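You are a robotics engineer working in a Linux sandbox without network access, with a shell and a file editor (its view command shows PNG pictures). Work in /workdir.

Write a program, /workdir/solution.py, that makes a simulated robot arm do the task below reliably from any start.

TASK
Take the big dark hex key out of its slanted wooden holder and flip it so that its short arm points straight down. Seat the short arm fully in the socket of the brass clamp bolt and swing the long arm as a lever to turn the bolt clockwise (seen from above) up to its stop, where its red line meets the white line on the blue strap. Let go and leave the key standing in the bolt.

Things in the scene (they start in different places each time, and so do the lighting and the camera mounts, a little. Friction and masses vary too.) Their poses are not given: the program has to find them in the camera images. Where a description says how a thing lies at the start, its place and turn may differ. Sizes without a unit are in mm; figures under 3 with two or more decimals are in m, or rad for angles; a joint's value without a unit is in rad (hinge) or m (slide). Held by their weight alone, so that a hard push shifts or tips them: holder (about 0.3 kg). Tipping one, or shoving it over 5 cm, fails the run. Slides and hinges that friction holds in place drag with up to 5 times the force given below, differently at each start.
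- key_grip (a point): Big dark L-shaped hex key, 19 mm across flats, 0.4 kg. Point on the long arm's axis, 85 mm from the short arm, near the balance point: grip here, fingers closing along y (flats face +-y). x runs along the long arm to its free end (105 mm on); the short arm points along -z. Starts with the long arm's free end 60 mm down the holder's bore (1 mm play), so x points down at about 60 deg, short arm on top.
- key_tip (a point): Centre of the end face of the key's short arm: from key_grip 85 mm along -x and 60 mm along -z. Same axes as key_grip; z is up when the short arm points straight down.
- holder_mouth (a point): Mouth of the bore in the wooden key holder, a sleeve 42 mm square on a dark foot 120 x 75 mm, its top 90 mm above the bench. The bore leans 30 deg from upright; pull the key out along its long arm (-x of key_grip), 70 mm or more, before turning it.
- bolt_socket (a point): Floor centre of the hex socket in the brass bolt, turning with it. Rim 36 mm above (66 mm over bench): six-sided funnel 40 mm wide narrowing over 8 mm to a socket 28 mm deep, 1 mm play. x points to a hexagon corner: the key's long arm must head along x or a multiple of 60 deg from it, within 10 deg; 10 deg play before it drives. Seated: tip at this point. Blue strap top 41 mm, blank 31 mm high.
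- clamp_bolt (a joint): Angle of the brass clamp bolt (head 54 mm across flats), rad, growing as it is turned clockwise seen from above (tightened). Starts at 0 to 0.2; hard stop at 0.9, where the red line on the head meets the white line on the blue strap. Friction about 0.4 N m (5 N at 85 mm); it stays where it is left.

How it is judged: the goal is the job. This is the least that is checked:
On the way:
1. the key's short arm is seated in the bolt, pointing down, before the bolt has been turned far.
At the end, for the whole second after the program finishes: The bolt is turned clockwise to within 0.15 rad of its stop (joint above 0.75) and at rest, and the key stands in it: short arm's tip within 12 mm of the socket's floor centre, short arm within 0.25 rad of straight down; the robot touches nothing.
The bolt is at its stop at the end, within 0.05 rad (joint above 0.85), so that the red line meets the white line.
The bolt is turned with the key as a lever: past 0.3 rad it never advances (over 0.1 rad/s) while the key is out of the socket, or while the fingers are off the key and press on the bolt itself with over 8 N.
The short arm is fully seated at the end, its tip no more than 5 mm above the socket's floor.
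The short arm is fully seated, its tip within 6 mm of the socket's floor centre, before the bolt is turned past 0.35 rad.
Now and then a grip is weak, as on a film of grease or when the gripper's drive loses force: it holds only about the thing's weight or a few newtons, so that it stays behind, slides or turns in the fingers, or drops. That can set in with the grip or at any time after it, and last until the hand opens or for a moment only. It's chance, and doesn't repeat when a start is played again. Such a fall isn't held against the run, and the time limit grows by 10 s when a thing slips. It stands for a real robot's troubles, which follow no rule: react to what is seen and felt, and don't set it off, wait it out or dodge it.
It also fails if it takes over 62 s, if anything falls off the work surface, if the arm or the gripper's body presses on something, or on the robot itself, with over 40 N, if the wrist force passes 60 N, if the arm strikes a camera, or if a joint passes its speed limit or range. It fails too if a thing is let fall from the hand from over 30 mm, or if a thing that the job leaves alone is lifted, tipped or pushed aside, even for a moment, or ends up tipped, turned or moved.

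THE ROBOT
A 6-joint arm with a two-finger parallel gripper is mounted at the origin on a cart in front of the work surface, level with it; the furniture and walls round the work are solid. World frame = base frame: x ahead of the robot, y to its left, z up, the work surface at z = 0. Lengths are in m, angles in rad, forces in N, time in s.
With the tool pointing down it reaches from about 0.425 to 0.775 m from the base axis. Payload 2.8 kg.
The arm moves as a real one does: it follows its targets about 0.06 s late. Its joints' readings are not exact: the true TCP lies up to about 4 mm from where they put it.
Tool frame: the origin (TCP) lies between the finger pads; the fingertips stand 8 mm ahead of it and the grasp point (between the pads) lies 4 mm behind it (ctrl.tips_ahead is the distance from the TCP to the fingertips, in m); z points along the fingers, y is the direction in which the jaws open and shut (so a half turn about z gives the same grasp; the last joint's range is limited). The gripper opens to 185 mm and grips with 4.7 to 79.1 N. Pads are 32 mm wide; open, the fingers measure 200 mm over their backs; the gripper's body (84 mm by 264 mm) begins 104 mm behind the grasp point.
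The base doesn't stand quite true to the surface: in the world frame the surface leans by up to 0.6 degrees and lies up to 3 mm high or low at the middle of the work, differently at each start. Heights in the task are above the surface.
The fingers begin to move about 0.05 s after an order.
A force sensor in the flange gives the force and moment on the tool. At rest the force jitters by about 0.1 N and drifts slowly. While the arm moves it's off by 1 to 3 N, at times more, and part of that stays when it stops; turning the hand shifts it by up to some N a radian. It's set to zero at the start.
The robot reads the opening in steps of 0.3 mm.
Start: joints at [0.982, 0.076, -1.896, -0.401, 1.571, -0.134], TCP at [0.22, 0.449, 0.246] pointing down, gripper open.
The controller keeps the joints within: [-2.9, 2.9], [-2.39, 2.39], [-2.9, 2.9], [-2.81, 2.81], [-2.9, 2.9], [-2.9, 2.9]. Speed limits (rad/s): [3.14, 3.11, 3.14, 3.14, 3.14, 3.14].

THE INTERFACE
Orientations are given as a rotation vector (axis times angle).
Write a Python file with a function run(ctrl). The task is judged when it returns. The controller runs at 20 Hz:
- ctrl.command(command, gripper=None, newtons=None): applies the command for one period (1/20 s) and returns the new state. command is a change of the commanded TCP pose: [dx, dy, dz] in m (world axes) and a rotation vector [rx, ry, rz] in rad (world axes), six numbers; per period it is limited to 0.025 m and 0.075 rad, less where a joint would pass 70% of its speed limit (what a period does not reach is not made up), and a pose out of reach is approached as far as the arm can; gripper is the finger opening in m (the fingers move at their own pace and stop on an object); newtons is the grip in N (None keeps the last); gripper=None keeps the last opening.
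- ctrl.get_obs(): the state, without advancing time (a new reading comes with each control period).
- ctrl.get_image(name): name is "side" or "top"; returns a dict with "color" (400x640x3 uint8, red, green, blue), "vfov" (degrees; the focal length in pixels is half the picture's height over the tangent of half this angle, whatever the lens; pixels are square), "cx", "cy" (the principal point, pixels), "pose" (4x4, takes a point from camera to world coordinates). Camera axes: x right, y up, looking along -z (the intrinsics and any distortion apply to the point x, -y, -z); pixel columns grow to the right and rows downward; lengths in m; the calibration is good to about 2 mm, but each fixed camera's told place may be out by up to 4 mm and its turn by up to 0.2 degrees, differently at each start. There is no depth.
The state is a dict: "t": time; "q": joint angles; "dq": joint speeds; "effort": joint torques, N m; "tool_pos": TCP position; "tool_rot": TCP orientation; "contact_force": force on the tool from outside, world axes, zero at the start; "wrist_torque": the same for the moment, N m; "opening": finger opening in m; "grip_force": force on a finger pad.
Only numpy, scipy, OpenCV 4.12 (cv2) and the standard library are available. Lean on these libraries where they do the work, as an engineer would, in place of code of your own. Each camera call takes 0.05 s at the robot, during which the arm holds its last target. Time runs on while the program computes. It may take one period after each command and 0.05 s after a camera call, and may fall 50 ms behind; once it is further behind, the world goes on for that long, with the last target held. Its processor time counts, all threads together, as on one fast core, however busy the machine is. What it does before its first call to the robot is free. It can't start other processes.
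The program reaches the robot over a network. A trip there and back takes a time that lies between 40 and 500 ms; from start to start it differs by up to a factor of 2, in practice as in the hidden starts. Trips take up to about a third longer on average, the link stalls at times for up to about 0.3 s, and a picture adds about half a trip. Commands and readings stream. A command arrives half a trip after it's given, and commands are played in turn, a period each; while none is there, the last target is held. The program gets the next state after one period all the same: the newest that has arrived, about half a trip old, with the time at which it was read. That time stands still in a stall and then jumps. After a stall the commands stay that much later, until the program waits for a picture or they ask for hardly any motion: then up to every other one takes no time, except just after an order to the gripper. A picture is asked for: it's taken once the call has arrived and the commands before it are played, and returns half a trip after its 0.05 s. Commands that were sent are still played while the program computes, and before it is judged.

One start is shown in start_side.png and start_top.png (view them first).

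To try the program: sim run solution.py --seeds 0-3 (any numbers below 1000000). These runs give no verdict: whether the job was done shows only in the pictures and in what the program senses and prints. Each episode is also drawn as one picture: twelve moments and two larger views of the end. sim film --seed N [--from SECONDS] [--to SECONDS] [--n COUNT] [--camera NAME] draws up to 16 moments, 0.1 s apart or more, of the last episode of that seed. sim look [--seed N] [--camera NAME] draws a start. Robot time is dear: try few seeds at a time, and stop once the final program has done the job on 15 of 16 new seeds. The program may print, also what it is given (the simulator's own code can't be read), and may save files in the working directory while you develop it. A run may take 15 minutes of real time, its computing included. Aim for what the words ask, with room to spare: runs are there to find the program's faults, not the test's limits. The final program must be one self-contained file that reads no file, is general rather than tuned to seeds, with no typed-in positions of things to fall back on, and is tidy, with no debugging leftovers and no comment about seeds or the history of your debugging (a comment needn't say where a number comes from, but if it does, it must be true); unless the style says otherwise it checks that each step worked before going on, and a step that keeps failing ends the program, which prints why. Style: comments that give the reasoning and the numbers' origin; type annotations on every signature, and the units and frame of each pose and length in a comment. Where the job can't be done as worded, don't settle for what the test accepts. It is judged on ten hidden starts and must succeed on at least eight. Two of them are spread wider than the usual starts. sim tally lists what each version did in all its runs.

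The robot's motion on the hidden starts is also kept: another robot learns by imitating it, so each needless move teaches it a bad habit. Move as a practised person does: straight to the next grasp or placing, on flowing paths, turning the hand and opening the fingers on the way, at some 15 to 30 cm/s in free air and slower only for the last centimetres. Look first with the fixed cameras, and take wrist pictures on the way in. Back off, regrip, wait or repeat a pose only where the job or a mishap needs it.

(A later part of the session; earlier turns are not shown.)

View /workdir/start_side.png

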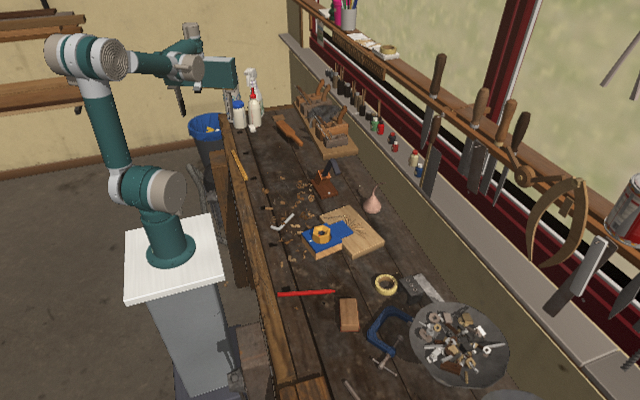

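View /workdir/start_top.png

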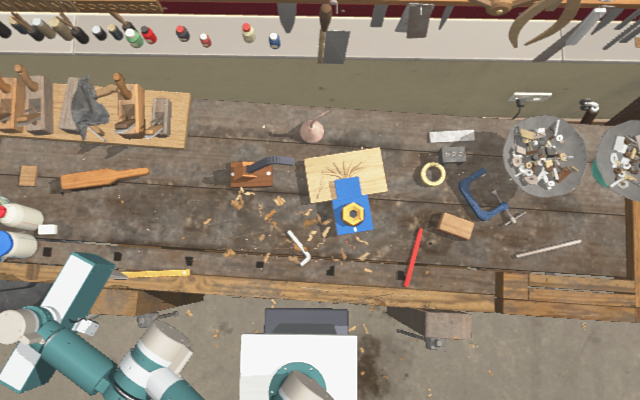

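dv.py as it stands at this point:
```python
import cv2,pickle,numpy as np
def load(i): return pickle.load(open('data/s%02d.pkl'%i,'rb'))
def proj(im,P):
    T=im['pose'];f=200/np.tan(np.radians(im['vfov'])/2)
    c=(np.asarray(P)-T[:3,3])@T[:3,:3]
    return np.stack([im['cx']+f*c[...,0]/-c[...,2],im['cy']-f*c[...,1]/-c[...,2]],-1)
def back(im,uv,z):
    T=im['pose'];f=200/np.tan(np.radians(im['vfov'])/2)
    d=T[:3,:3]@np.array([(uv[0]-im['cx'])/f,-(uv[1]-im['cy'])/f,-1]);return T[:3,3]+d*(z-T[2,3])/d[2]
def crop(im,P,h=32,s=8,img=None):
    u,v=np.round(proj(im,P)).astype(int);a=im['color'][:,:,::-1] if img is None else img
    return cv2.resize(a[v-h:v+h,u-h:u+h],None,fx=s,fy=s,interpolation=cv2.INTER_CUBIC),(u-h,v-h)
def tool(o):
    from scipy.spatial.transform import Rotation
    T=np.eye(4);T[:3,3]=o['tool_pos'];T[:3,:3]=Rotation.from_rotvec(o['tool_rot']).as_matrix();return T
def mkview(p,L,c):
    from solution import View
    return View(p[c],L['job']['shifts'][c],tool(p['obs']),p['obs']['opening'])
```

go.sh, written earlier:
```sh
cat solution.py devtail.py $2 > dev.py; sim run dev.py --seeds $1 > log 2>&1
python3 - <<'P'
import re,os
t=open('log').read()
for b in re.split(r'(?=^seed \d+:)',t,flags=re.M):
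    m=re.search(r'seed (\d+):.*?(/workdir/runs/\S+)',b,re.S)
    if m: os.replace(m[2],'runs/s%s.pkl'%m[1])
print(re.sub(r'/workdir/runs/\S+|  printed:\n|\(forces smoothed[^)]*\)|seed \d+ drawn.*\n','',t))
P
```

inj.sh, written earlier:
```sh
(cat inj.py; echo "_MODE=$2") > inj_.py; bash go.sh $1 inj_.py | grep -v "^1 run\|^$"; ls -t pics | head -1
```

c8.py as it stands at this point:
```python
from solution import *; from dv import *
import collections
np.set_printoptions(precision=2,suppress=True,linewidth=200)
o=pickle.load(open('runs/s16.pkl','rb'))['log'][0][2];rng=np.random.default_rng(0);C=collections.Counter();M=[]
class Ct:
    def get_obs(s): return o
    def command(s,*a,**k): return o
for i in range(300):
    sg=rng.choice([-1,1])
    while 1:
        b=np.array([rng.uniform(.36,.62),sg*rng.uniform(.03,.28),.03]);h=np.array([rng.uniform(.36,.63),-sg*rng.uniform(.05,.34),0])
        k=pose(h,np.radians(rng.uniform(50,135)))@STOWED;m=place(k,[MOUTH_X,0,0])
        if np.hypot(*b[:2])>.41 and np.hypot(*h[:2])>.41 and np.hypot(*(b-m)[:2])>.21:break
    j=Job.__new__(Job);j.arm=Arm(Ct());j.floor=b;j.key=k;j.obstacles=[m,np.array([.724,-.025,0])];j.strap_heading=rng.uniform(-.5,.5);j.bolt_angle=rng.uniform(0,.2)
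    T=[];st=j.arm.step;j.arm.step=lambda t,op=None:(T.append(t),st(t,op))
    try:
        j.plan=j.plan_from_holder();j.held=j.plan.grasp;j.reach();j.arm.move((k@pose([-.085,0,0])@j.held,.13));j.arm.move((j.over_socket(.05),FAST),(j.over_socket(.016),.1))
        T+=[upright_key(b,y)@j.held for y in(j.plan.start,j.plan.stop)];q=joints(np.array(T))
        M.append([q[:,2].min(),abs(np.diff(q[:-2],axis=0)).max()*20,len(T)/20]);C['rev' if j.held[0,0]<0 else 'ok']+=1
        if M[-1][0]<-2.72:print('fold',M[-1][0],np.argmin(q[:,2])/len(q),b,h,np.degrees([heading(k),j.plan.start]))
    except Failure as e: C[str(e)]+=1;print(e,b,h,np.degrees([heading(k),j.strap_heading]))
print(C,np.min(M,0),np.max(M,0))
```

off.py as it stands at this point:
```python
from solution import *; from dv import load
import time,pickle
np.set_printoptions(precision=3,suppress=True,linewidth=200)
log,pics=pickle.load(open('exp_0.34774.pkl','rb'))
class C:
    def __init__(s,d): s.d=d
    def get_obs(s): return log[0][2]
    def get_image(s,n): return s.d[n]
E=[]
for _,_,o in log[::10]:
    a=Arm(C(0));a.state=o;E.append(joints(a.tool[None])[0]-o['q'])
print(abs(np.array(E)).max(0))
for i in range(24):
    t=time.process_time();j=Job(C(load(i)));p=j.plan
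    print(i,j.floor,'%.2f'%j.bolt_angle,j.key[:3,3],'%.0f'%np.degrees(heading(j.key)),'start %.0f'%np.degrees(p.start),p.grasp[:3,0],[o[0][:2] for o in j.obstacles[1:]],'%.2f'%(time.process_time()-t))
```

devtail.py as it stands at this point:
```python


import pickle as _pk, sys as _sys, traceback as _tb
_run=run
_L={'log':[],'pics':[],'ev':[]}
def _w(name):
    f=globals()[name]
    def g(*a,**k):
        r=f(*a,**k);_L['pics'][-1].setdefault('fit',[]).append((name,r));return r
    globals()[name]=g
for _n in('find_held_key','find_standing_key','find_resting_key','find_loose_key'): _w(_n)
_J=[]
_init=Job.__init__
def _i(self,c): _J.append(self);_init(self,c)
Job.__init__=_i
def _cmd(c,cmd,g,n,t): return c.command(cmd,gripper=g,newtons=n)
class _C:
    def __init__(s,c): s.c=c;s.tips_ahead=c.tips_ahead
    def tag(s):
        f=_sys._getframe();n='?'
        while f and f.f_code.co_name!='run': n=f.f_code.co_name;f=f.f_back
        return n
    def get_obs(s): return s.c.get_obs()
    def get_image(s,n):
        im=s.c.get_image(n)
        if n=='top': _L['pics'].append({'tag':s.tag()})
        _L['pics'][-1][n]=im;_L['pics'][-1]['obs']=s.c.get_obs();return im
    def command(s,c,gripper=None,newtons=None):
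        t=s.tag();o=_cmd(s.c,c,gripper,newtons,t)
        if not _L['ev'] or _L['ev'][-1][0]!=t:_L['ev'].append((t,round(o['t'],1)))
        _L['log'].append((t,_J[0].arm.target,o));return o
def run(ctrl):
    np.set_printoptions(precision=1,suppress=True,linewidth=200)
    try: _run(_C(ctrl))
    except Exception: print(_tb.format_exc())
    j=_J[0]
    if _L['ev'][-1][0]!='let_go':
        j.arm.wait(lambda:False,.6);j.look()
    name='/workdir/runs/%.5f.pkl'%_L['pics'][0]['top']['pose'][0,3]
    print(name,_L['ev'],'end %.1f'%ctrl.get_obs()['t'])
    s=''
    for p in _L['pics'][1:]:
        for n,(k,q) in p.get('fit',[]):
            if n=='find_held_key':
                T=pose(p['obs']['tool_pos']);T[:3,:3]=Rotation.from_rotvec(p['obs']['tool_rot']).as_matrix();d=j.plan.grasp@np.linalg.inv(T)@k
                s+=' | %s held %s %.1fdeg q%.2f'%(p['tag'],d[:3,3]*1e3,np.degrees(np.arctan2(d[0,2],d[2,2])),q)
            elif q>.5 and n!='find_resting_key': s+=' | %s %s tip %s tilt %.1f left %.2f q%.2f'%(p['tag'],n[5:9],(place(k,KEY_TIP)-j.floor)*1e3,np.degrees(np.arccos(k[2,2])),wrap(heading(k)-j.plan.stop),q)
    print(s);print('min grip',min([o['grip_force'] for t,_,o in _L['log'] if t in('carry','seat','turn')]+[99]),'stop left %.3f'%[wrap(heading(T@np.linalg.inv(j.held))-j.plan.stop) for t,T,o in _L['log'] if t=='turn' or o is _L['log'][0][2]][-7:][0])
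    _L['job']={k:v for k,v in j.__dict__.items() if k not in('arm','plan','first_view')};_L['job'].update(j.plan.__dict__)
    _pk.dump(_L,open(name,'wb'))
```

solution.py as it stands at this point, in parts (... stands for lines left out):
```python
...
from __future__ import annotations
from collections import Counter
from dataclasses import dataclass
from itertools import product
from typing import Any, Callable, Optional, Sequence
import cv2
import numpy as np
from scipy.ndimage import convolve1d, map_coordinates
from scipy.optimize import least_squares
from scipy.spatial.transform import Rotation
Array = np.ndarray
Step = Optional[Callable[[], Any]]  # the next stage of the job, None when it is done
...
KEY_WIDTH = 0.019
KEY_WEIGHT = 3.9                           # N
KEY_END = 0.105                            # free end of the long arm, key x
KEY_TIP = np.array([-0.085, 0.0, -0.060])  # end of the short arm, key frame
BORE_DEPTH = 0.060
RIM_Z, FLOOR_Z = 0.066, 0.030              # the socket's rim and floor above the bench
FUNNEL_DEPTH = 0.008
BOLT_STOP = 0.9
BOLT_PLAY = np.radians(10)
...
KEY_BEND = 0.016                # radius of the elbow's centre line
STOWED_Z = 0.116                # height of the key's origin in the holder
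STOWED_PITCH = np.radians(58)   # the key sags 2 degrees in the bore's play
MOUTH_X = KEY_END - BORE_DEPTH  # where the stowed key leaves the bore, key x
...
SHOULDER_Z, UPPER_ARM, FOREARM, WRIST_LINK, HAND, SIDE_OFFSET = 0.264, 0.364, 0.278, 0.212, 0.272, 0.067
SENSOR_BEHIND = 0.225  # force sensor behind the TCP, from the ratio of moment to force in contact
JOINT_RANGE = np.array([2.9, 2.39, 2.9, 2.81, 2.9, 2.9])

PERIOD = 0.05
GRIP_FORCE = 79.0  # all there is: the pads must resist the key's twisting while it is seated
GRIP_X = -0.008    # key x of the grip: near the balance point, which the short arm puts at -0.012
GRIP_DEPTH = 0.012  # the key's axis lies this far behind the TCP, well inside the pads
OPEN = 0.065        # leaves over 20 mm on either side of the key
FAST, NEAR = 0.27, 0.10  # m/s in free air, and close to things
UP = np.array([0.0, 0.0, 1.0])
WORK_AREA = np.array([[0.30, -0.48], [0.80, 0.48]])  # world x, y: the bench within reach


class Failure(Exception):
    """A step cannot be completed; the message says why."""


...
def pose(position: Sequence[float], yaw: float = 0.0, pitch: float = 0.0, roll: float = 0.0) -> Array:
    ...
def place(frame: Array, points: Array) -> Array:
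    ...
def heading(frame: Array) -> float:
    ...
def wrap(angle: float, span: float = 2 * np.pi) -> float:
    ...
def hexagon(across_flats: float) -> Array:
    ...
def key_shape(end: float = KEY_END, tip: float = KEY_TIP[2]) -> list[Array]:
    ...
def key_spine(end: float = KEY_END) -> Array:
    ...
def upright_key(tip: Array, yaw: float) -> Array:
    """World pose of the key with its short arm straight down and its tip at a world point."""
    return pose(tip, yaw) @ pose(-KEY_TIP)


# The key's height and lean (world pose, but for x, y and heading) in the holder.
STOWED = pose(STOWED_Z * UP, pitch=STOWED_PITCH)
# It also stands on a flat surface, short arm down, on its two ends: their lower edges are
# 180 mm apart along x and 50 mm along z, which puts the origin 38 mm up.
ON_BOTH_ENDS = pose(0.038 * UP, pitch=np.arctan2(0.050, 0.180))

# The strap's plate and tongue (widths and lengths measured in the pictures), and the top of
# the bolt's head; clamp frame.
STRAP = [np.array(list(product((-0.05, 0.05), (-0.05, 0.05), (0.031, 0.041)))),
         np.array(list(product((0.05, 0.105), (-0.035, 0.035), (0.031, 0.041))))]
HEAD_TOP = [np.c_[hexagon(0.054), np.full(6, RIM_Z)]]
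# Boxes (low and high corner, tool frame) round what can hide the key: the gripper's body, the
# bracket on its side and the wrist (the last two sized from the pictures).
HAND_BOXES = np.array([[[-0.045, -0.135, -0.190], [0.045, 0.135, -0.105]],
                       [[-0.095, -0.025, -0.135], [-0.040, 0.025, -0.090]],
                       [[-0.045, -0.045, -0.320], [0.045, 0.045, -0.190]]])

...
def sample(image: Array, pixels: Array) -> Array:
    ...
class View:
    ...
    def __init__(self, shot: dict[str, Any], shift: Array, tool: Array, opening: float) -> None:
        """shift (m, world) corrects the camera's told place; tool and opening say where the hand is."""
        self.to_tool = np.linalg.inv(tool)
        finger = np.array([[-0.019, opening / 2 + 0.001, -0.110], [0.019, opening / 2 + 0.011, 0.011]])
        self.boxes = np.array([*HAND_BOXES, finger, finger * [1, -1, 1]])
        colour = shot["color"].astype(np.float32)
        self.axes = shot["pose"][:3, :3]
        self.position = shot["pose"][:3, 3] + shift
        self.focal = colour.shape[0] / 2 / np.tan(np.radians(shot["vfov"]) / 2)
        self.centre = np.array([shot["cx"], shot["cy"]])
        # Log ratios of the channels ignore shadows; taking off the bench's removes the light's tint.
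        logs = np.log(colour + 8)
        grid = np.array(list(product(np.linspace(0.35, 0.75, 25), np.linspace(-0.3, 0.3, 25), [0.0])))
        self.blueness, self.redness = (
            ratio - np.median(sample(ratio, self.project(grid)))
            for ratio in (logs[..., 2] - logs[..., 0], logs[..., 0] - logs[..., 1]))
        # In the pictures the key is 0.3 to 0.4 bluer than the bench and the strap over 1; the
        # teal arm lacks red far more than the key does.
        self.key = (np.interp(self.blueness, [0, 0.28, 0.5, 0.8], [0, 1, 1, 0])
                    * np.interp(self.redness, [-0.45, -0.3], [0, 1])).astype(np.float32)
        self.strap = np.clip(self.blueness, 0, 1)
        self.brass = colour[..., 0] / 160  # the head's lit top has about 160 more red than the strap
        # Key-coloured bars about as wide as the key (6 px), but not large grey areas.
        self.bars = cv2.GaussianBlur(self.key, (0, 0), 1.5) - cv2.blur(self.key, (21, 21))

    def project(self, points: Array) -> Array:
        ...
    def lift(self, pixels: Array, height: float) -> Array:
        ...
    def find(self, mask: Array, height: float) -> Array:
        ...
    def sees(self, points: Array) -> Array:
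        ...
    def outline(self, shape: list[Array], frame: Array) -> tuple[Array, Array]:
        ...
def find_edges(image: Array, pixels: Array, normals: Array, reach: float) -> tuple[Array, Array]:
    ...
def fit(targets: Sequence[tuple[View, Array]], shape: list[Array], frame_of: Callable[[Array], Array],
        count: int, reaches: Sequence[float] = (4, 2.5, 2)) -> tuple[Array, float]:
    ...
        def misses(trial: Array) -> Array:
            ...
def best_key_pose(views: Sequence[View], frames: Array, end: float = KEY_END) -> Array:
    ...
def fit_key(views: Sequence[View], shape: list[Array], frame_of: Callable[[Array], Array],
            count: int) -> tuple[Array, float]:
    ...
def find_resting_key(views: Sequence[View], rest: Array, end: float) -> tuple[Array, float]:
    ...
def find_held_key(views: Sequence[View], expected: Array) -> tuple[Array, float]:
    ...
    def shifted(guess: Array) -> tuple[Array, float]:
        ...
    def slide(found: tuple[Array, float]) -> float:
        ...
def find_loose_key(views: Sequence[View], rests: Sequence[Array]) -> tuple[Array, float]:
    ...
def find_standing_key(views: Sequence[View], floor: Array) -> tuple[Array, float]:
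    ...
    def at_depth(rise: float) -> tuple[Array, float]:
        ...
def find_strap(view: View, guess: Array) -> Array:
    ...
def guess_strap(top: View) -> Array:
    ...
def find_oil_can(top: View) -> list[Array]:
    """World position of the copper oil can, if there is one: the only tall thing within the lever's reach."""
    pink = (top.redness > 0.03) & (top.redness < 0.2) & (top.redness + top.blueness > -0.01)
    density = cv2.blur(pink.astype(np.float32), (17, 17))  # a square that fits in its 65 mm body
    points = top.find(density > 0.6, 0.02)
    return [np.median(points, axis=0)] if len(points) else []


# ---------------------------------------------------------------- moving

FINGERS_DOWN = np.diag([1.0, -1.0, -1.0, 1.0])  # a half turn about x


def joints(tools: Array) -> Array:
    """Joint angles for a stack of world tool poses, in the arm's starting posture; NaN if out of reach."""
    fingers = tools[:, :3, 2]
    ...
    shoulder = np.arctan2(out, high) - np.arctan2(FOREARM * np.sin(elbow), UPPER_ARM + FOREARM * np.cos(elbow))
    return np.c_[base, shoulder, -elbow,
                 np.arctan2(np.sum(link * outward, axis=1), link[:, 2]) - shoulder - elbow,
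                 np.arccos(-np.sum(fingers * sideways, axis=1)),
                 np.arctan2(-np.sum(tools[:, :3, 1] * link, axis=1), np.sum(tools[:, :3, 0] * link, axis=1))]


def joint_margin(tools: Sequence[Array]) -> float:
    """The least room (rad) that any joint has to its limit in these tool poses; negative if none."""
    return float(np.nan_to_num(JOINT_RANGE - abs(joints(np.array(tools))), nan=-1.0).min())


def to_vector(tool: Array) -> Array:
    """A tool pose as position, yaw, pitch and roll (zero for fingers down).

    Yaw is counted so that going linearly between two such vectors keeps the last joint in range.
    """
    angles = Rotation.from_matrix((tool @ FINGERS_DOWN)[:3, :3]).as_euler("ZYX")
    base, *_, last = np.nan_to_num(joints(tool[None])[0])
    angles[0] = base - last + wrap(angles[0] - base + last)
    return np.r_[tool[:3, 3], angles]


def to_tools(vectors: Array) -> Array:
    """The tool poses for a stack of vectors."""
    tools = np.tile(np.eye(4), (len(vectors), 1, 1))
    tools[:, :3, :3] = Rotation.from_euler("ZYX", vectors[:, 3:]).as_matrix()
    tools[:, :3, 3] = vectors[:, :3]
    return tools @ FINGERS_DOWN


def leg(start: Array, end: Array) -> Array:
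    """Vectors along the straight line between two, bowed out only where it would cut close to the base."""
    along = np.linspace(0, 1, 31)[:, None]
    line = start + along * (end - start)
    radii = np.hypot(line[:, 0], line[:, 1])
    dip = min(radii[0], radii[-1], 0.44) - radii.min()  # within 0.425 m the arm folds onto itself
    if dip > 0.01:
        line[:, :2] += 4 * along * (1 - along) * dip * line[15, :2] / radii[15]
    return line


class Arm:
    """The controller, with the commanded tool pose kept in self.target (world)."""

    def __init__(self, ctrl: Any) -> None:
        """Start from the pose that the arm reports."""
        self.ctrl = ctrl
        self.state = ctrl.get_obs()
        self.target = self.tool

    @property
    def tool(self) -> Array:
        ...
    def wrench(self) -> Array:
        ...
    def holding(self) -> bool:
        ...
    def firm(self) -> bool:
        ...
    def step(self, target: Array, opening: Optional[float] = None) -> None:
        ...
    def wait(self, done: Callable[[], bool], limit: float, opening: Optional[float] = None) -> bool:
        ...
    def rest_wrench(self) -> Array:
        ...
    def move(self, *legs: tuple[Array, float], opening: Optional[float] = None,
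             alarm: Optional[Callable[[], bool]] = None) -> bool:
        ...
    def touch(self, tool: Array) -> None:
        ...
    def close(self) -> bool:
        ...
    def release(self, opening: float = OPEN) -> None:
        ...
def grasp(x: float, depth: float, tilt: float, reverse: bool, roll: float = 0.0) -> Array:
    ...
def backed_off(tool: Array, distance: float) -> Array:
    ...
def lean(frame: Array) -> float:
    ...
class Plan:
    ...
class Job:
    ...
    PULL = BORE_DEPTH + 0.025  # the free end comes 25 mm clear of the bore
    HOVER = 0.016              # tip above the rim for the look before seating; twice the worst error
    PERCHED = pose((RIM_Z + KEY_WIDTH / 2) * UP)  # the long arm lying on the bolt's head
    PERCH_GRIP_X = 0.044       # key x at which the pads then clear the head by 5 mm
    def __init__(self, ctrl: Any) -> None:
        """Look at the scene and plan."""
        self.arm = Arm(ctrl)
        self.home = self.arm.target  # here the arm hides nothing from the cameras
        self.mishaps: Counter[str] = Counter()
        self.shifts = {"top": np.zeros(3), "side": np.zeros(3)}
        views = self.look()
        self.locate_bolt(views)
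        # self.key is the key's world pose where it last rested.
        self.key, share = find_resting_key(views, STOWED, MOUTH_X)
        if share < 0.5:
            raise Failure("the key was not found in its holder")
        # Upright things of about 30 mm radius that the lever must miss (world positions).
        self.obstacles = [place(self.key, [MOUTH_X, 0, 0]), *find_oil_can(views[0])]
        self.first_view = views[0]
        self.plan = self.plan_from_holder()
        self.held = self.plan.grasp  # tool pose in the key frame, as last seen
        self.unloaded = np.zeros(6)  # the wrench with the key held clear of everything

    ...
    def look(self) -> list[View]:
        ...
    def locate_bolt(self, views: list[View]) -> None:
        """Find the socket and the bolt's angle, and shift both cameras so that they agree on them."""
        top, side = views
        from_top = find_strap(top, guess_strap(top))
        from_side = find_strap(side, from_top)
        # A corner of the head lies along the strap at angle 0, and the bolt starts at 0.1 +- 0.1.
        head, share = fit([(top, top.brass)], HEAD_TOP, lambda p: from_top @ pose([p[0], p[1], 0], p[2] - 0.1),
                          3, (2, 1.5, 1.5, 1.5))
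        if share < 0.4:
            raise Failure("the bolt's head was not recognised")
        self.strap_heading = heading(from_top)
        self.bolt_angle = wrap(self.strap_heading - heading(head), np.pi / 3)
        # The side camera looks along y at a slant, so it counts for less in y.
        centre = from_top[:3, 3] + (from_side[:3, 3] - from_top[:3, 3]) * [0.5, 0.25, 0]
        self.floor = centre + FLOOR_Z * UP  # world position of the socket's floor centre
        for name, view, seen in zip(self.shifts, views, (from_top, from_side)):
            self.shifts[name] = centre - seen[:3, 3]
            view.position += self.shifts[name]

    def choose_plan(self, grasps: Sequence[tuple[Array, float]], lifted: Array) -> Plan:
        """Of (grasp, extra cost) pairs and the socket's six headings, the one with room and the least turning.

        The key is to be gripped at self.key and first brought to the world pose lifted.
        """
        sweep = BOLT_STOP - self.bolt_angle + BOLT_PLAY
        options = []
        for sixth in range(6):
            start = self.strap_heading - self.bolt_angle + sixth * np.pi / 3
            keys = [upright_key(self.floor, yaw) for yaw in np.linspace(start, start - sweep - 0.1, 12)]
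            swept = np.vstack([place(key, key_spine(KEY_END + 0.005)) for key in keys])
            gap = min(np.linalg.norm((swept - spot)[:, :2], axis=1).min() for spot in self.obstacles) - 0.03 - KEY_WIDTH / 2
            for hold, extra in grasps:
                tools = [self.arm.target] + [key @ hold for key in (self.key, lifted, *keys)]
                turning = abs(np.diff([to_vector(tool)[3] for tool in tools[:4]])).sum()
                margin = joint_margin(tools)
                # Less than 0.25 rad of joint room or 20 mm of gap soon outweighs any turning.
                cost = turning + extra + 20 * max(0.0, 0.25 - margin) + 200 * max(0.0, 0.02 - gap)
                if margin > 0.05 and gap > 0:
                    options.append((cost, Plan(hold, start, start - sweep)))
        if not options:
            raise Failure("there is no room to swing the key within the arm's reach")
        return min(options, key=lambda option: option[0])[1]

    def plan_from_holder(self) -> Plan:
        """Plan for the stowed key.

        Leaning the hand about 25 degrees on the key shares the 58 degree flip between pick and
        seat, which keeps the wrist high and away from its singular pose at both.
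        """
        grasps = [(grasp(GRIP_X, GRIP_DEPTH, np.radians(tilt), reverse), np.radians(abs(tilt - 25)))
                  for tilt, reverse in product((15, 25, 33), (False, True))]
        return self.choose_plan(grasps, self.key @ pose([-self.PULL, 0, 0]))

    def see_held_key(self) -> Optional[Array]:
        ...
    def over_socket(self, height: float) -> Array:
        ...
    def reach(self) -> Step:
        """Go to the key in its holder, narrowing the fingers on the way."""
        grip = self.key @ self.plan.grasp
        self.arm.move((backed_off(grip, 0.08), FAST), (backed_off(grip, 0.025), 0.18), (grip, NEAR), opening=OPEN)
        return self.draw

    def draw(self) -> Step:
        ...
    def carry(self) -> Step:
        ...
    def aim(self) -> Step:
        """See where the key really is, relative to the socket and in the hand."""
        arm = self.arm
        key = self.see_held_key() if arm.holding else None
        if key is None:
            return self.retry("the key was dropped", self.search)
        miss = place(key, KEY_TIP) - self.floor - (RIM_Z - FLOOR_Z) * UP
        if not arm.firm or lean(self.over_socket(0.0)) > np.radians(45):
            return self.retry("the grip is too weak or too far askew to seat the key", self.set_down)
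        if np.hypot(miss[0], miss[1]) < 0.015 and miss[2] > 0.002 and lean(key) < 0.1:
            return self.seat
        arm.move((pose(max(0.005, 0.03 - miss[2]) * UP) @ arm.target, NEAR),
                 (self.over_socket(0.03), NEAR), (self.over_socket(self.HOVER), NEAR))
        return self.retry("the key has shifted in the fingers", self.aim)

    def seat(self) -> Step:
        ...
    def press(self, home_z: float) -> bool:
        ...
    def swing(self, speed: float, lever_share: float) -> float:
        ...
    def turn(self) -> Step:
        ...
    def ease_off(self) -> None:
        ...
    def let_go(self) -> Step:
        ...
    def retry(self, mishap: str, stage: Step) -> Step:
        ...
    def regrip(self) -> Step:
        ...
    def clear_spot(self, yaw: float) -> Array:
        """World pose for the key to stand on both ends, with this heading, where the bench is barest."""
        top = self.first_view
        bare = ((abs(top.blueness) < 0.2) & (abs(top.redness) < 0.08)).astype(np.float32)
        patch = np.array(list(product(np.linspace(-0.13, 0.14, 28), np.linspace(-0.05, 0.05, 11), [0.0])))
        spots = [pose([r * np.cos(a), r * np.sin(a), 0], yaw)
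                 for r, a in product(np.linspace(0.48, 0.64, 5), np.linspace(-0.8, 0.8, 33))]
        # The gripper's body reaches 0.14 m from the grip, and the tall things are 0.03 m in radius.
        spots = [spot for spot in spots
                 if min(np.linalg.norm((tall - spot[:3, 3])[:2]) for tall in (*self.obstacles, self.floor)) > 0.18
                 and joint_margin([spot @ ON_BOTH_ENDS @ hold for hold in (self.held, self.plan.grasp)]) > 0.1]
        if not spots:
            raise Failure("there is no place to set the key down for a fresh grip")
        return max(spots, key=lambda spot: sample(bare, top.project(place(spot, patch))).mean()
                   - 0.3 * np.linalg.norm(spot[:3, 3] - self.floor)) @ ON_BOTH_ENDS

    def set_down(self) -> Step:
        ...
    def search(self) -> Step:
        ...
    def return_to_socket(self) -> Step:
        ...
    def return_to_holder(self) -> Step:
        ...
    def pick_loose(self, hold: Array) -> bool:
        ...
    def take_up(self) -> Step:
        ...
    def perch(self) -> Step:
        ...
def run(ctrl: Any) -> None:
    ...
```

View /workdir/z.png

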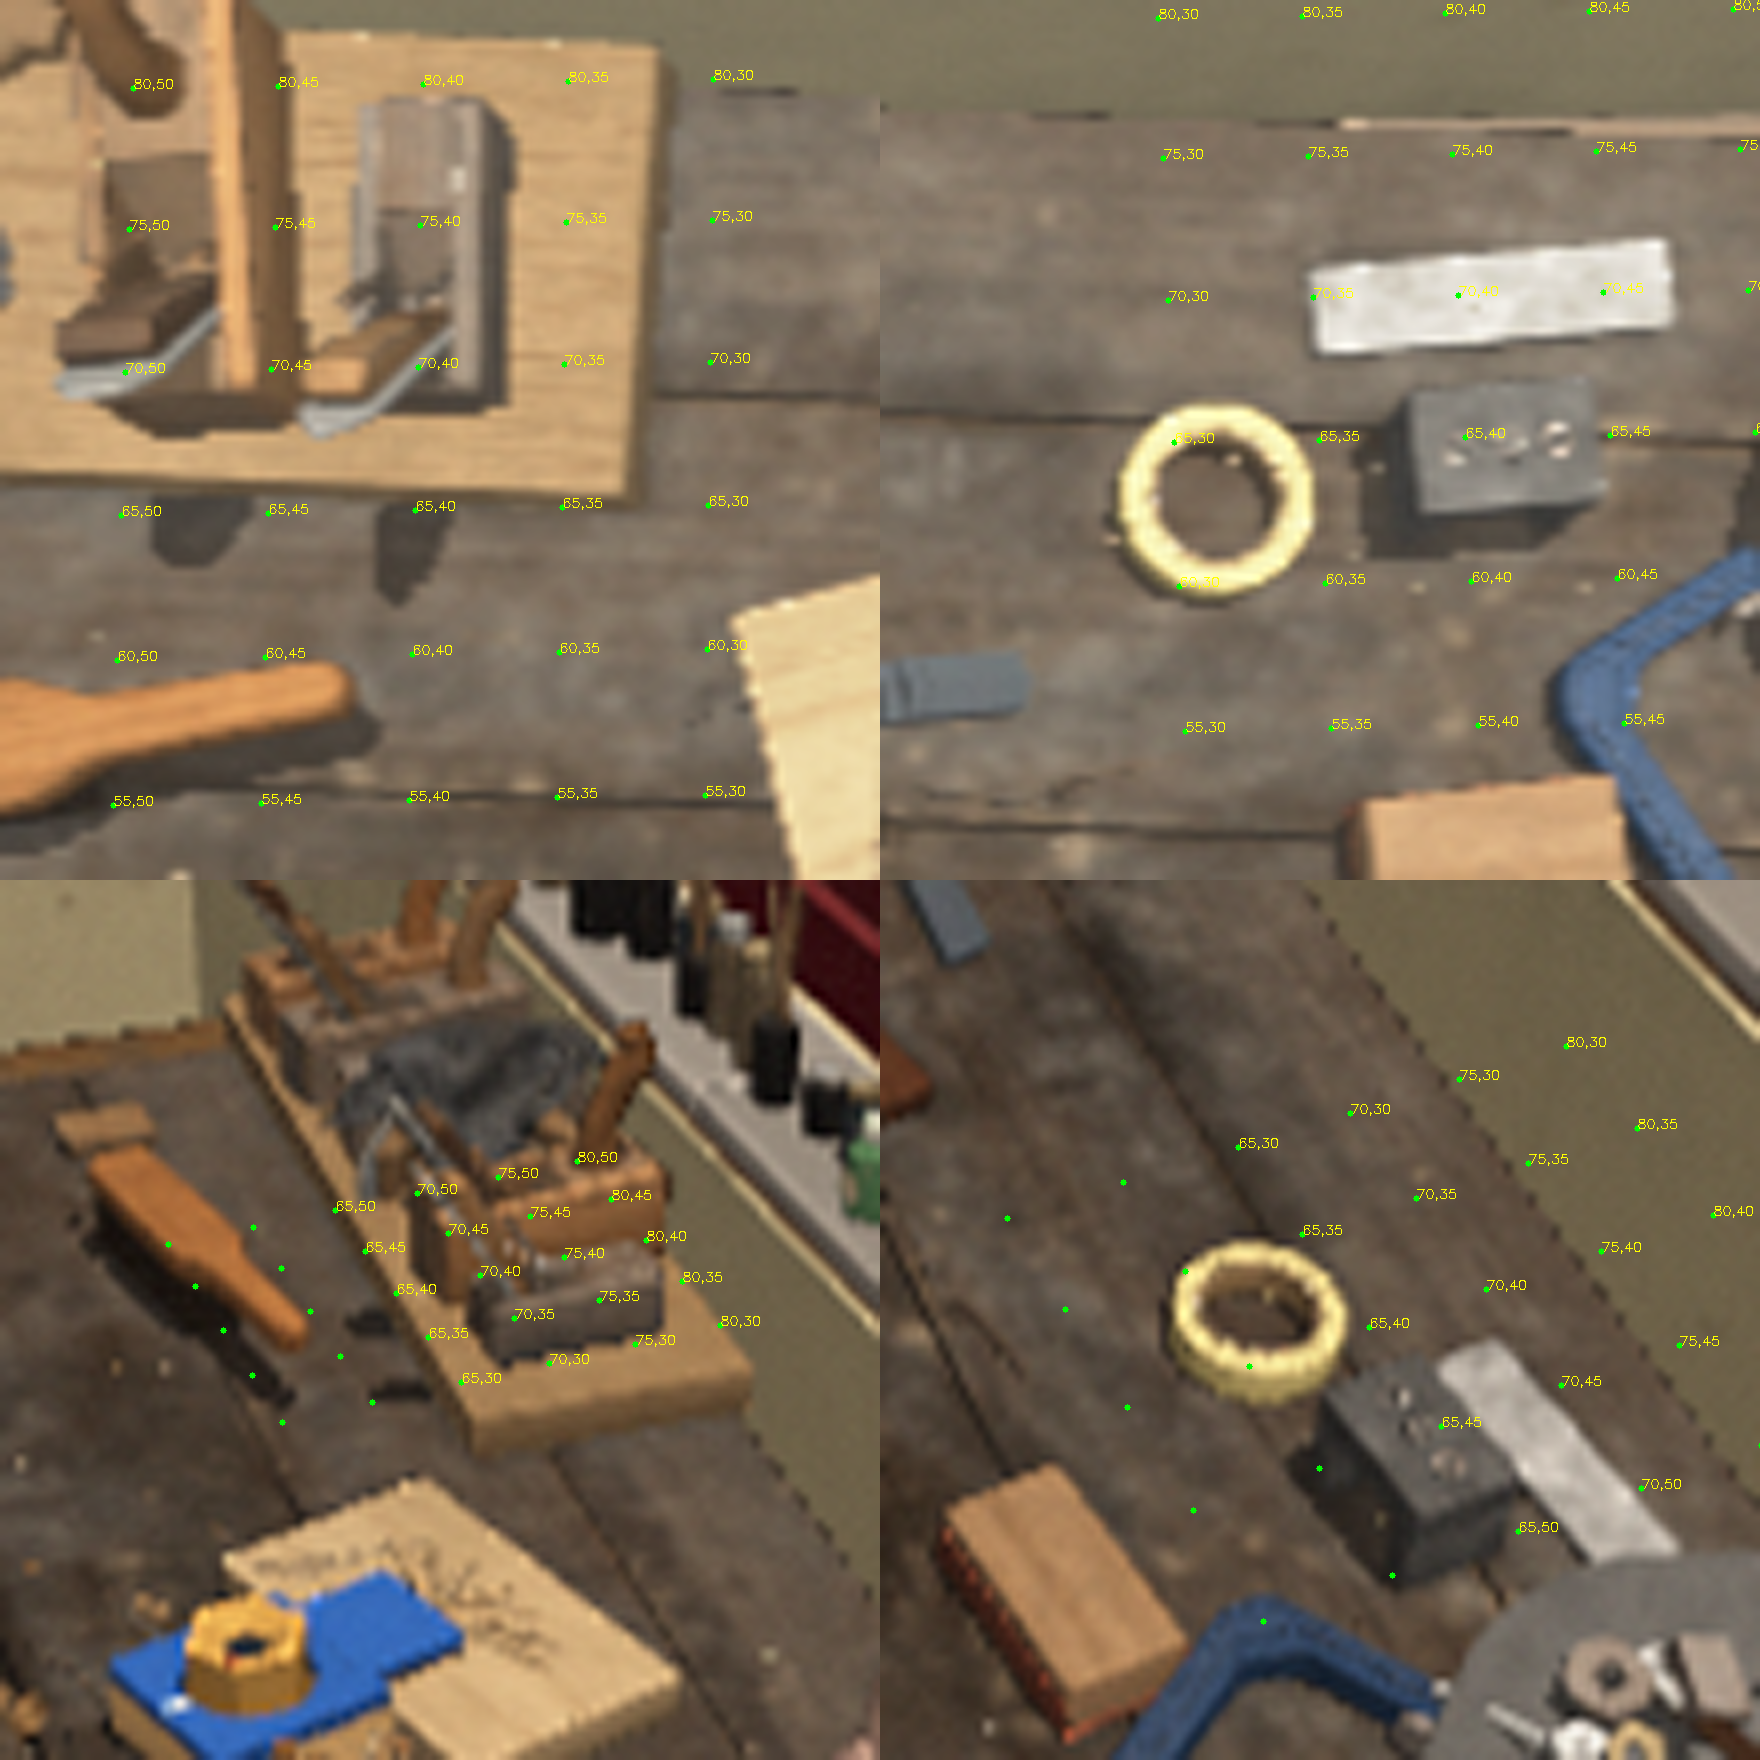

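```bash
cd /workdir; python3 - <<'E'
s=open('solution.py').read()
def rep(a,b):
    global s
    assert s.count(a)==1,(a,s.count(a));s=s.replace(a,b)
def between(a,b,new):
    global s
    i=s.index(a);j=s.index(b,i);s=s[:i]+new+s[j:]
rep("WORK_AREA = np.array([[0.30, -0.48], [0.80, 0.48]])  # world x, y: the bench within reach","WORK_AREA = np.array([[0.30, -0.48], [0.79, 0.48]])  # world x, y: the bench within reach, up to the wall")
rep('''        # Key-coloured bars''','''        self.bare = ((abs(self.blueness) < 0.22) & (abs(self.redness) < 0.08)).astype(np.float32)
        # Key-coloured bars''')
rep('''        top = self.first_view
        bare = ((abs(top.blueness) < 0.2) & (abs(top.redness) < 0.08)).astype(np.float32)
''','''        top = self.first_views[0]
''')
rep("sample(bare, top","sample(top.bare, top")
rep("self.first_view = views[0]","self.first_views = views")
rep(": the only tall thing within the lever's reach.",". Its hue is too close to the bench's for crowding().")
rep('''# ---------------------------------------------------------------- moving
''','''def crowding(views: Sequence[View], points: Array) -> float:
    """The share of these world points that may be inside something: no camera sees bare bench beyond them."""
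    # Blurring ignores the shavings.
    return float(np.mean(np.all([sample(cv2.blur(view.bare, (7, 7)), view.project(points)) < 0.3 for view in views], axis=0)))


# ---------------------------------------------------------------- moving
''')
between("def joint_margin","def to_vector",'''def joint_margin(tools: Sequence[Array]) -> float:
    """The least room (rad) that any joint has in these tool poses; negative if none."""
    angles = joints(np.array(tools))
    straight = -angles[:, 2] - 0.3  # the last 0.3 rad of the elbow add just 7 mm of reach
    return float(np.nan_to_num(np.c_[JOINT_RANGE - abs(angles), straight], nan=-1.0).min())


''')
between("def leg(","class Arm",'''def leg(start: Array, end: Array) -> Array:
    """Vectors along the straight line between two, bowed out only as far as needed to pass the base."""
    along = np.linspace(0, 1, 31)[:, None]
    straight = start + along * (end - start)
    outward = np.r_[straight[15, :2] / np.linalg.norm(straight[15, :2]), 0, 0, 0, 0]
    for bow in np.arange(0, 0.16, 0.01):
        line = straight + 4 * along * (1 - along) * bow * outward
        # On the way the arm is to be no more folded than at the ends or than it is at its least
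        # reach of 0.425 m, where the elbow is bent by about 2.55 rad.
        radii, bends = np.hypot(line[:, 0], line[:, 1]), -joints(to_tools(line))[:, 2]
        if radii.min() > min(radii[0], radii[-1], 0.435) - 0.01 and not bends.max() > max(bends[0], bends[-1], 2.55) + 0.03:
            break
    return line


''')
between("            swept = np.vstack","        if not options",'''            swept = np.vstack([place(key, key_spine(KEY_END + 0.005)) for key in keys])
            gap = min(WORK_AREA[1, 0] - swept[:, 0].max(),
                      *(np.linalg.norm((swept - spot)[:, :2], axis=1).min() - 0.03 for spot in self.obstacles))
            # Just beyond the lever's end, and level with its underside; the clamp is all nearer in.
            crowd = crowding(self.first_views, np.array([place(key, [KEY_END + 0.012, 0, -0.012]) for key in keys]))
            for hold, extra in grasps:
                tools = [self.arm.target] + [key @ hold for key in (self.key, lifted, *keys)]
                turning = abs(np.diff([to_vector(tool)[3] for tool in tools[:4]])).sum()
                margin = joint_margin([*tools[1:], backed_off(tools[1], STANDOFF), pose(0.09 * UP) @ tools[3]])
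                # Clutter, less than 0.25 rad of joint room or less than 25 mm of gap soon outweigh any turning.
                cost = turning + extra + 10 * crowd + 20 * max(0.0, 0.25 - margin) + 200 * max(0.0, 0.025 - gap)
                if margin > 0.05 and gap > 0:
                    options.append((cost, Plan(hold, start, start - sweep)))
''')
rep("(backed_off(grip, 0.08), FAST)","(backed_off(grip, STANDOFF), FAST)")
rep("FAST, NEAR =","STANDOFF = 0.08     # the straight last stretch of the way to the key, along the fingers\nFAST, NEAR =")
rep("for tilt, reverse in product((15, 25, 33), (False, True))","for tilt, reverse in product((15, 25, 33, 40), (False, True))")
rep("lean(self.over_socket(0.0)) > np.radians(45)","lean(self.over_socket(0.0)) > np.radians(50)")
open('solution.py','w').write(s)
E
sed -i "s/'first_view'/'first_views'/" devtail.py
sed -i "s/j.floor=b;/j.floor=b;j.first_views=FV;/; s/^for i in range(300)/L=pickle.load(open('runs\/s16.pkl','rb'));FV=[mkview(L['pics'][0],L,c) for c in('top','side')]\nfor v in FV:v.bare[:]=1\nfor i in range(300)/" c8.py
OMP_NUM_THREADS=1 python3 c8.py; cat > off.py <<'E'
from solution import *; from dv import load
import time,pickle,solution
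np.set_printoptions(precision=3,suppress=True,linewidth=200)
o=pickle.load(open('runs/s16.pkl','rb'))['log'][0][2]
class C:
    def __init__(s,d): s.d=d
    def get_obs(s): return o
    def get_image(s,n): return s.d[n]
cr=solution.crowding;R=[]
solution.crowding=lambda v,p:(R.append(cr(v,p)),R[-1])[1]
for i in range(24):
    R.clear();t=time.process_time();j=Job(C(load(i)));p=j.plan
    print(i,j.floor,'start %.0f'%np.degrees(p.start),p.grasp[:3,0],np.round(R,2),'%.2f'%(time.process_time()-t))
E
OMP_NUM_THREADS=1 python3 off.py
```

```text
fold -2.720866703535667 0.45652173913043476 [0.58 0.24 0.03] [ 0.39 -0.13  0.  ] [117.16 106.25]
fold -2.731552568664251 0.4632352941176471 [0.41 0.25 0.03] [ 0.4  -0.14  0.  ] [133.61 144.46]
fold -2.7200675164160764 0.4782608695652174 [0.6  0.14 0.03] [ 0.38 -0.18  0.  ] [121.5   98.43]
Counter({'ok': 271, 'rev': 29}) [-2.73  0.59  4.45] [-1.9   1.72  8.5 ]
0 [ 0.449 -0.145  0.03 ] start 98 [0.906 0.    0.423] [0.   0.   0.   0.08 0.42 0.  ] 0.24
1 [0.476 0.152 0.03 ] start 125 [0.906 0.    0.423] [0.   0.   0.   0.17 0.   0.  ] 0.23
2 [0.549 0.179 0.03 ] start 119 [0.906 0.    0.423] [0.   0.08 0.08 0.   0.   0.  ] 0.22
3 [0.479 0.068 0.03 ] start 100 [0.906 0.    0.423] [0. 0. 0. 0. 0. 0.] 0.21
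4 [ 0.468 -0.187  0.03 ] start 100 [0.906 0.    0.423] [0.   0.   0.   0.   0.17 0.  ] 0.23
5 [0.481 0.121 0.03 ] start 50 [0.906 0.    0.423] [0.   0.   0.   0.17 0.   0.  ] 0.25
6 [ 0.439 -0.233  0.03 ] start 97 [0.906 0.    0.423] [0.   0.   0.   0.08 0.33 0.  ] 0.22
7 [0.562 0.175 0.03 ] start 112 [0.906 0.    0.423] [0. 0. 0. 0. 0. 0.] 0.22
8 [ 0.582 -0.215  0.03 ] start 115 [0.906 0.    0.423] [0. 0. 0. 0. 0. 0.] 0.23
9 [0.473 0.198 0.03 ] start 73 [0.906 0.    0.423] [0.   0.   0.   0.33 0.   0.  ] 0.23
10 [0.476 0.087 0.03 ] start 98 [0.906 0.    0.423] [0. 0. 0. 0. 0. 0.] 0.21
11 [0.4   0.213 0.03 ] start 69 [0.906 0.    0.423] [0.   0.   0.17 0.17 0.   0.  ] 0.21
12 [0.57  0.194 0.03 ] start 55 [0.906 0.    0.423] [0.   0.   0.08 0.   0.   0.  ] 0.22
13 [ 0.423 -0.077  0.03 ] start 61 [0.906 0.    0.423] [0.   0.   0.25 0.33 0.25 0.  ] 0.20
14 [0.45 0.15 0.03] start 69 [0.906 0.    0.423] [0.   0.   0.   0.17 0.   0.  ] 0.22
15 [ 0.444 -0.114  0.03 ] start 40 [0.906 0.    0.423] [0.   0.   0.33 0.   0.17 0.  ] 0.23
16 [0.526 0.172 0.03 ] start 105 [0.906 0.    0.423] [0. 0. 0. 0. 0. 0.] 0.23
17 [0.461 0.193 0.03 ] start 113 [0.906 0.    0.423] [0.   0.   0.   0.42 0.   0.  ] 0.23
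18 [0.49  0.203 0.03 ] start 113 [0.906 0.    0.423] [0.   0.   0.   0.17 0.   0.  ] 0.22
19 [0.384 0.215 0.03 ] start 110 [0.906 0.    0.423] [0.   0.   0.   0.17 0.   0.  ] 0.23
20 [0.405 0.136 0.03 ] start 120 [0.906 0.    0.423] [0.   0.   0.   0.17 0.17 0.  ] 0.26
21 [ 0.409 -0.109  0.03 ] start 45 [0.906 0.    0.423] [0.   0.   0.08 0.17 0.42 0.  ] 0.22
22 [0.481 0.131 0.03 ] start 113 [0.906 0.    0.423] [0.   0.   0.   0.17 0.   0.25] 0.23
23 [ 0.46 -0.23  0.03] start 92 [0.906 0.    0.423] [0.   0.   0.   0.   0.58 0.  ] 0.23
```

```bash
cd /workdir; cat > c9.py <<'E'
from solution import *; from dv import *
np.set_printoptions(precision=3,suppress=True,linewidth=200);A=[]
for s in range(28):
    if s in(9,11,14):continue
    L=pickle.load(open('runs/s%d.pkl'%s,'rb'));J=L['job']
    r=np.array([(wrap(heading(tool(o)@np.linalg.inv(J['held']))-J['stop']),o['wrist_torque'][2]) for t,_,o in L['log'] if t=='turn'])
    fr=np.median(r[25:45,1]);e=np.where(r[:,1]>fr/2)[0][0];true=.9-r[e,0]-.025
    v=mkview(L['pics'][0],L,'top');c=find_strap(v,guess_strap(v));row=[]
    rgb=L['pics'][0]['top']['color'].astype('f4')
    for img,re,af in((v.brass,(2,1.5,1.5,1.5),.054),(v.brass,(3,2.5,2,2,2),.054),(rgb[...,0]/160,(3,2.5,2,2,2),.056),((rgb[...,0]+rgb[...,1]-rgb[...,2])/300,(3,2.5,2,2,2),.054)):
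        h,q=fit([(v,img)],[np.c_[hexagon(af),np.full(6,RIM_Z)]],lambda p:c@pose([p[0],p[1],0],p[2]-.1),3,re);row+=[wrap(heading(c)-heading(h))-true,q]
    A.append(row);print(s,'%.3f'%true,np.array(row))
print(np.mean(A,0),np.std(A,0),np.min(A,0),sep='\n')
E
python3 c9.py
```

```text
0 0.112 [ 0.02   0.708  0.008  0.667  0.019  1.    -0.009  0.583]
1 0.182 [-0.015  1.     0.008  1.     0.015  1.     0.006  1.   ]
2 0.023 [-0.002  0.688 -0.     0.688  0.005  1.     0.02   0.688]
3 0.125 [0.031 0.896 0.036 0.833 0.028 0.917 0.058 0.646]
4 0.040 [0.009 1.    0.025 0.938 0.015 1.    0.031 0.812]
5 0.150 [-0.03   1.     0.035  1.     0.031  1.    -0.036  0.854]
6 0.195 [-0.014  1.    -0.005  1.     0.014  1.    -0.015  0.896]
7 0.088 [0.011 1.    0.012 0.979 0.007 1.    0.024 0.854]
8 0.087 [-0.014  0.979 -0.001  0.958  0.002  1.    -0.016  0.854]
10 0.031 [0.022 0.771 0.019 0.708 0.009 0.938 0.034 0.667]
12 0.000 [0.035 0.875 0.066 0.854 0.044 1.    0.071 0.729]
13 0.088 [ 0.     0.729 -0.001  0.604  0.002  1.    -0.007  0.542]
15 0.153 [0.007 1.    0.014 1.    0.017 1.    0.01  0.708]
16 0.099 [0.004 0.979 0.002 0.958 0.012 1.    0.041 0.896]
17 0.126 [ 0.002  1.    -0.002  1.     0.006  1.     0.003  1.   ]
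18 0.104 [-0.004  1.    -0.002  1.    -0.001  1.     0.032  0.917]
19 0.075 [0.058 1.    0.057 0.979 0.058 1.    0.018 0.938]
20 -0.005 [0.022 0.688 0.019 0.688 0.032 1.    0.021 0.688]
21 0.041 [0.012 1.    0.019 0.854 0.009 1.    0.01  0.688]
22 0.056 [0.036 0.938 0.039 0.792 0.047 1.    0.048 0.604]
23 0.145 [ 0.004  0.854  0.003  0.708  0.01   0.979 -0.008  0.688]
24 0.085 [0.025 1.    0.027 1.    0.016 1.    0.045 0.917]
25 0.056 [0.016 0.771 0.016 0.708 0.022 1.    0.009 0.688]
26 0.037 [0.007 0.938 0.032 0.917 0.006 1.    0.029 0.688]
27 0.209 [-0.005  0.792 -0.008  0.75  -0.002  1.    -0.006  0.708]
[0.009 0.904 0.017 0.863 0.017 0.993 0.016 0.77 ]
[0.019 0.115 0.019 0.133 0.015 0.02  0.025 0.13 ]
[-0.03   0.688 -0.008  0.604 -0.002  0.917 -0.036  0.542]
```

```bash
cd /workdir; python3 - <<'E'
s=open('solution.py').read()
def rep(a,b):
    global s
    assert s.count(a)==1,(a,s.count(a));s=s.replace(a,b)
rep("HEAD_TOP = [np.c_[hexagon(0.054), np.full(6, RIM_Z)]]","HEAD_TOP = [np.c_[hexagon(0.056), np.full(6, RIM_Z)]]  # 54 mm, but so bright that it looks 2 mm larger")
rep("3, (2, 1.5, 1.5, 1.5))","3, (3, 2.5, 2, 2, 2))")
rep('''            crowd = crowding(self.first_views, np.array([place(key, [KEY_END + 0.012, 0, -0.012]) for key in keys]))
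''','''            # The holder, with the key still in it in those pictures, is covered by the gap.
            ends = np.array([place(key, [KEY_END + 0.012, 0, -0.012]) for key in keys])
            crowd = np.mean(crowded(self.first_views, ends) & (np.linalg.norm(ends - self.obstacles[0], axis=1) > 0.15))
''')
rep('''def crowding(views: Sequence[View], points: Array) -> float:
    """The share of these world points that may be inside something: no camera sees bare bench beyond them."""''','''def crowded(views: Sequence[View], points: Array) -> Array:
    """For each world point, whether it may be inside something: no camera sees bare bench beyond it."""''')
rep("return float(np.mean(np.all([sample(cv2.blur(view.bare, (7, 7)), view.project(points)) < 0.3 for view in views], axis=0)))","return np.all([sample(cv2.blur(view.bare, (7, 7)), view.project(points)) < 0.3 for view in views], axis=0)")
rep("for crowding()","for crowded()")
rep("that the lever must miss (world positions).","that the lever must miss (world positions), the holder first.")
open('solution.py','w').write(s)
E
cat > rev.py <<'E'

_cp=Job.choose_plan
Job.choose_plan=lambda s,g,l:_cp(s,[(h,e+9*(h[0,0]>0)) for h,e in g],l)
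E
bash go.sh 41-42 rev.py; bash inj.sh 43 "('weak','draw',22)"; bash inj.sh 44 "('loose','draw',22)"; bash inj.sh 45 "('weak','seat',52)";  bash inj.sh 39 "('drop','seat',2)"; bash inj.sh 46-47 "('drop','carry',28)"
```

```text
seed 41: ran (17.26 s, 0.43 s of it while the program computed)
  peaks : {'wrist_N': 15.43, 'joint_speed': 0.35}
    Done: the bolt is at its stop and the key stands in it.
     [('reach', 0.6), ('draw', 3.7), ('carry', 5.9), ('seat', 7.7), ('turn', 11.1), ('let_go', 14.6)] end 15.9
     | draw held [ 0.9  0.2 -1.5] -0.0deg q0.89 | aim held [-2.9  0.2 -1.3] 0.0deg q0.94 | let_go stan tip [0. 0. 0.] tilt 5.0 left 0.18 q0.91
    min grip 78.95803213119507 stop left -0.059
seed 42: stopped at 0.29 s: the program stopped with an error, or used up its computing time (0.29 s)
  peaks : {'wrist_N': 0.02, 'joint_speed': 0.0}
    Traceback (most recent call last):
      File "/workdir/dev.py", line 1043, in run
        if _L['ev'][-1][0]!='let_go':
           ~~~~~~~~^^^^
    IndexError: list index out of range
    Stopped: the blue strap's outline was not recognised.
2 run

seed 43: ran (27.44 s, 0.91 s of it while the program computed)
  peaks : {'wrist_N': 16.53, 'joint_speed': 0.34}
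    At 6.6 s the grip is too weak or too far askew to seat the key.
    Done: the bolt is at its stop and the key stands in it.
     [('reach', 0.5), ('draw', 2.9), ('carry', 4.8), ('set_down', 6.7), ('carry', 15.2), ('seat', 17.3), ('turn', 20.7), ('let_go', 24.6)] end 26.1
     | draw held [ 2.6 -1.7 -1.3] 0.0deg q0.64 | aim held [-2.  -3.  -3.2] 0.0deg q0.94 | set_down held [  4.8  -2.9 -13.5] -0.0deg q0.86 | aim held [-4.6 -2.5 -1.1] -0.0deg q0.98 | let_go stan tip [ 0.  0. -0.] tilt 4.9 left 0.17 q0.91
    min grip 4.698744490742683 stop left -0.074
film_75_43.png
seed 44: ran (25.14 s, 0.8 s of it while the program computed)
  peaks : {'wrist_N': 11.89, 'joint_speed': 0.42}
    At 7.8 s the key stayed behind in the holder.
    Done: the bolt is at its stop and the key stands in it.
     [('reach', 0.5), ('draw', 3.8), ('carry', 10.0), ('seat', 13.0), ('turn', 18.4), ('let_go', 22.1)] end 23.8
     | draw held [50.4 -2.1 -5.8] -3.0deg q0.89 | draw held [-29.7  -2.1  -8. ] -0.0deg q0.93 | aim held [-33.9  -5.1  -0.5] 0.0deg q0.89 | let_go stan tip [ 0.  0. -0.] tilt 4.3 left 0.16 q0.90
    min grip 78.50933074951172 stop left -0.067
film_76_44.png
seed 45: ran (20.29 s, 0.46 s of it while the program computed)
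  peaks : {'wrist_N': 14.85, 'joint_speed': 0.36}
    At 10.0 s the key did not go home in the socket.
    At 11.9 s the key did not go home in the socket.
    Done: the bolt is at its stop and the key stands in it.
     [('reach', 0.5), ('draw', 3.2), ('carry', 5.0), ('seat', 6.7), ('regrip', 10.0), ('turn', 14.0), ('let_go', 17.1)] end 19.0
     | draw held [ 0.7 -2.  -1.9] 0.0deg q0.93 | aim held [-3.5 -4.   0.6] 0.0deg q0.98 | seat held [-1.6 -3.4 -0.4] 0.0deg q0.82 | regrip stan tip [-0.  0. -0.] tilt 5.7 left 1.06 q0.92 | regrip stan tip [0. 0. 0.] tilt 5.0 left 1.04 q0.92 | let_go stan tip [ 0.  0. -0.] tilt 4.7 left 0.17 q0.90
    min grip 4.698323383927345 stop left -0.042
film_77_45.png
seed 39: stopped at 62.00 s: out of time (62.0 s, 3.25 s of it while the program computed)
  peaks : {'wrist_N': 13.32, 'joint_speed': 0.55}
    At 9.9 s the key was dropped.
    At 23.4 s the key has shifted in the fingers.
    At 32.0 s the key did not go home in the socket.
    At 33.0 s the key is not standing in the socket.
film_78_39.png
seed 46: ran (53.95 s, 2.52 s of it while the program computed)
  peaks : {'wrist_N': 35.76, 'joint_speed': 0.55}
    At 8.0 s the key was dropped.
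    At 31.8 s the loose key could not be picked up.
    Done: the bolt is at its stop and the key stands in it.
     [('reach', 0.6), ('draw', 3.9), ('carry', 5.7), ('search', 8.1), ('perch', 11.4), ('take_up', 25.8), ('search', 31.9), ('take_up', 35.4), ('carry', 42.0), ('seat', 43.3), ('turn', 48.1), ('let_go', 51.2)] end 52.6
     | draw held [50.1 -2.1  4.6] 0.0deg q0.88 | search loos tip [-98.8 -27.1  35.5] tilt 8.8 left -0.17 q0.63 | search loos tip [  16.1 -157.4  -22. ] tilt 87.3 left 2.99 q0.90 | perch loos tip [-72.    1.3 -15.7] tilt 0.6 left 0.85 q0.94 | search loos tip [-72.9   0.7 -15.8] tilt 0.6 left 0.87 q0.95 | search loos tip [-84.3 -50.5  16.5] tilt 61.7 left 0.86 q0.79 | aim held [ 0.4 -3.5  1.3] 0.1deg q0.93 | let_go stan tip [0. 0. 0.] tilt 4.3 left 0.16 q0.93
    min grip 0.0 stop left -0.049
seed 47: ran (59.26 s, 2.82 s of it while the program computed)
  peaks : {'wrist_N': 22.68, 'joint_speed': 0.54}
    At 7.0 s the grip is too weak or too far askew to seat the key.
    At 7.7 s the key was dropped.
    At 21.5 s the loose key could not be picked up.
    Done: the bolt is at its stop and the key stands in it.
     [('reach', 0.5), ('draw', 3.2), ('carry', 4.9), ('set_down', 7.3), ('search', 7.7), ('take_up', 11.7), ('search', 21.5), ('perch', 25.4), ('take_up', 40.4), ('carry', 47.0), ('seat', 48.1), ('turn', 53.4), ('let_go', 56.6)] end 57.9
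     | draw held [52.1 -2.7  3.9] -0.0deg q0.92 | aim held [ 72.  -13.7 -42.9] 0.0deg q0.67 | search loos tip [ 2.6  9.5 17.2] tilt 19.8 left -3.13 q0.74 | search loos tip [-135.2  152.8  -34.7] tilt 74.6 left 0.03 q0.59 | search loos tip [ 44.5  44.  -49.2] tilt 13.5 left -3.01 q0.60 | search loos tip [94.6 91.5  4.8] tilt 87.1 left -3.02 q0.89 | perch loos tip [-77.4  -4.5 -16.9] tilt 0.8 left 0.99 q0.94 | aim held [ 1.5  2.  -1. ] 0.1deg q0.96 | let_go stan tip [ 0. -0.  0.] tilt 4.5 left 0.16 q0.85
    min grip 0.0 stop left -0.045
2 run
film_80_47.png
```

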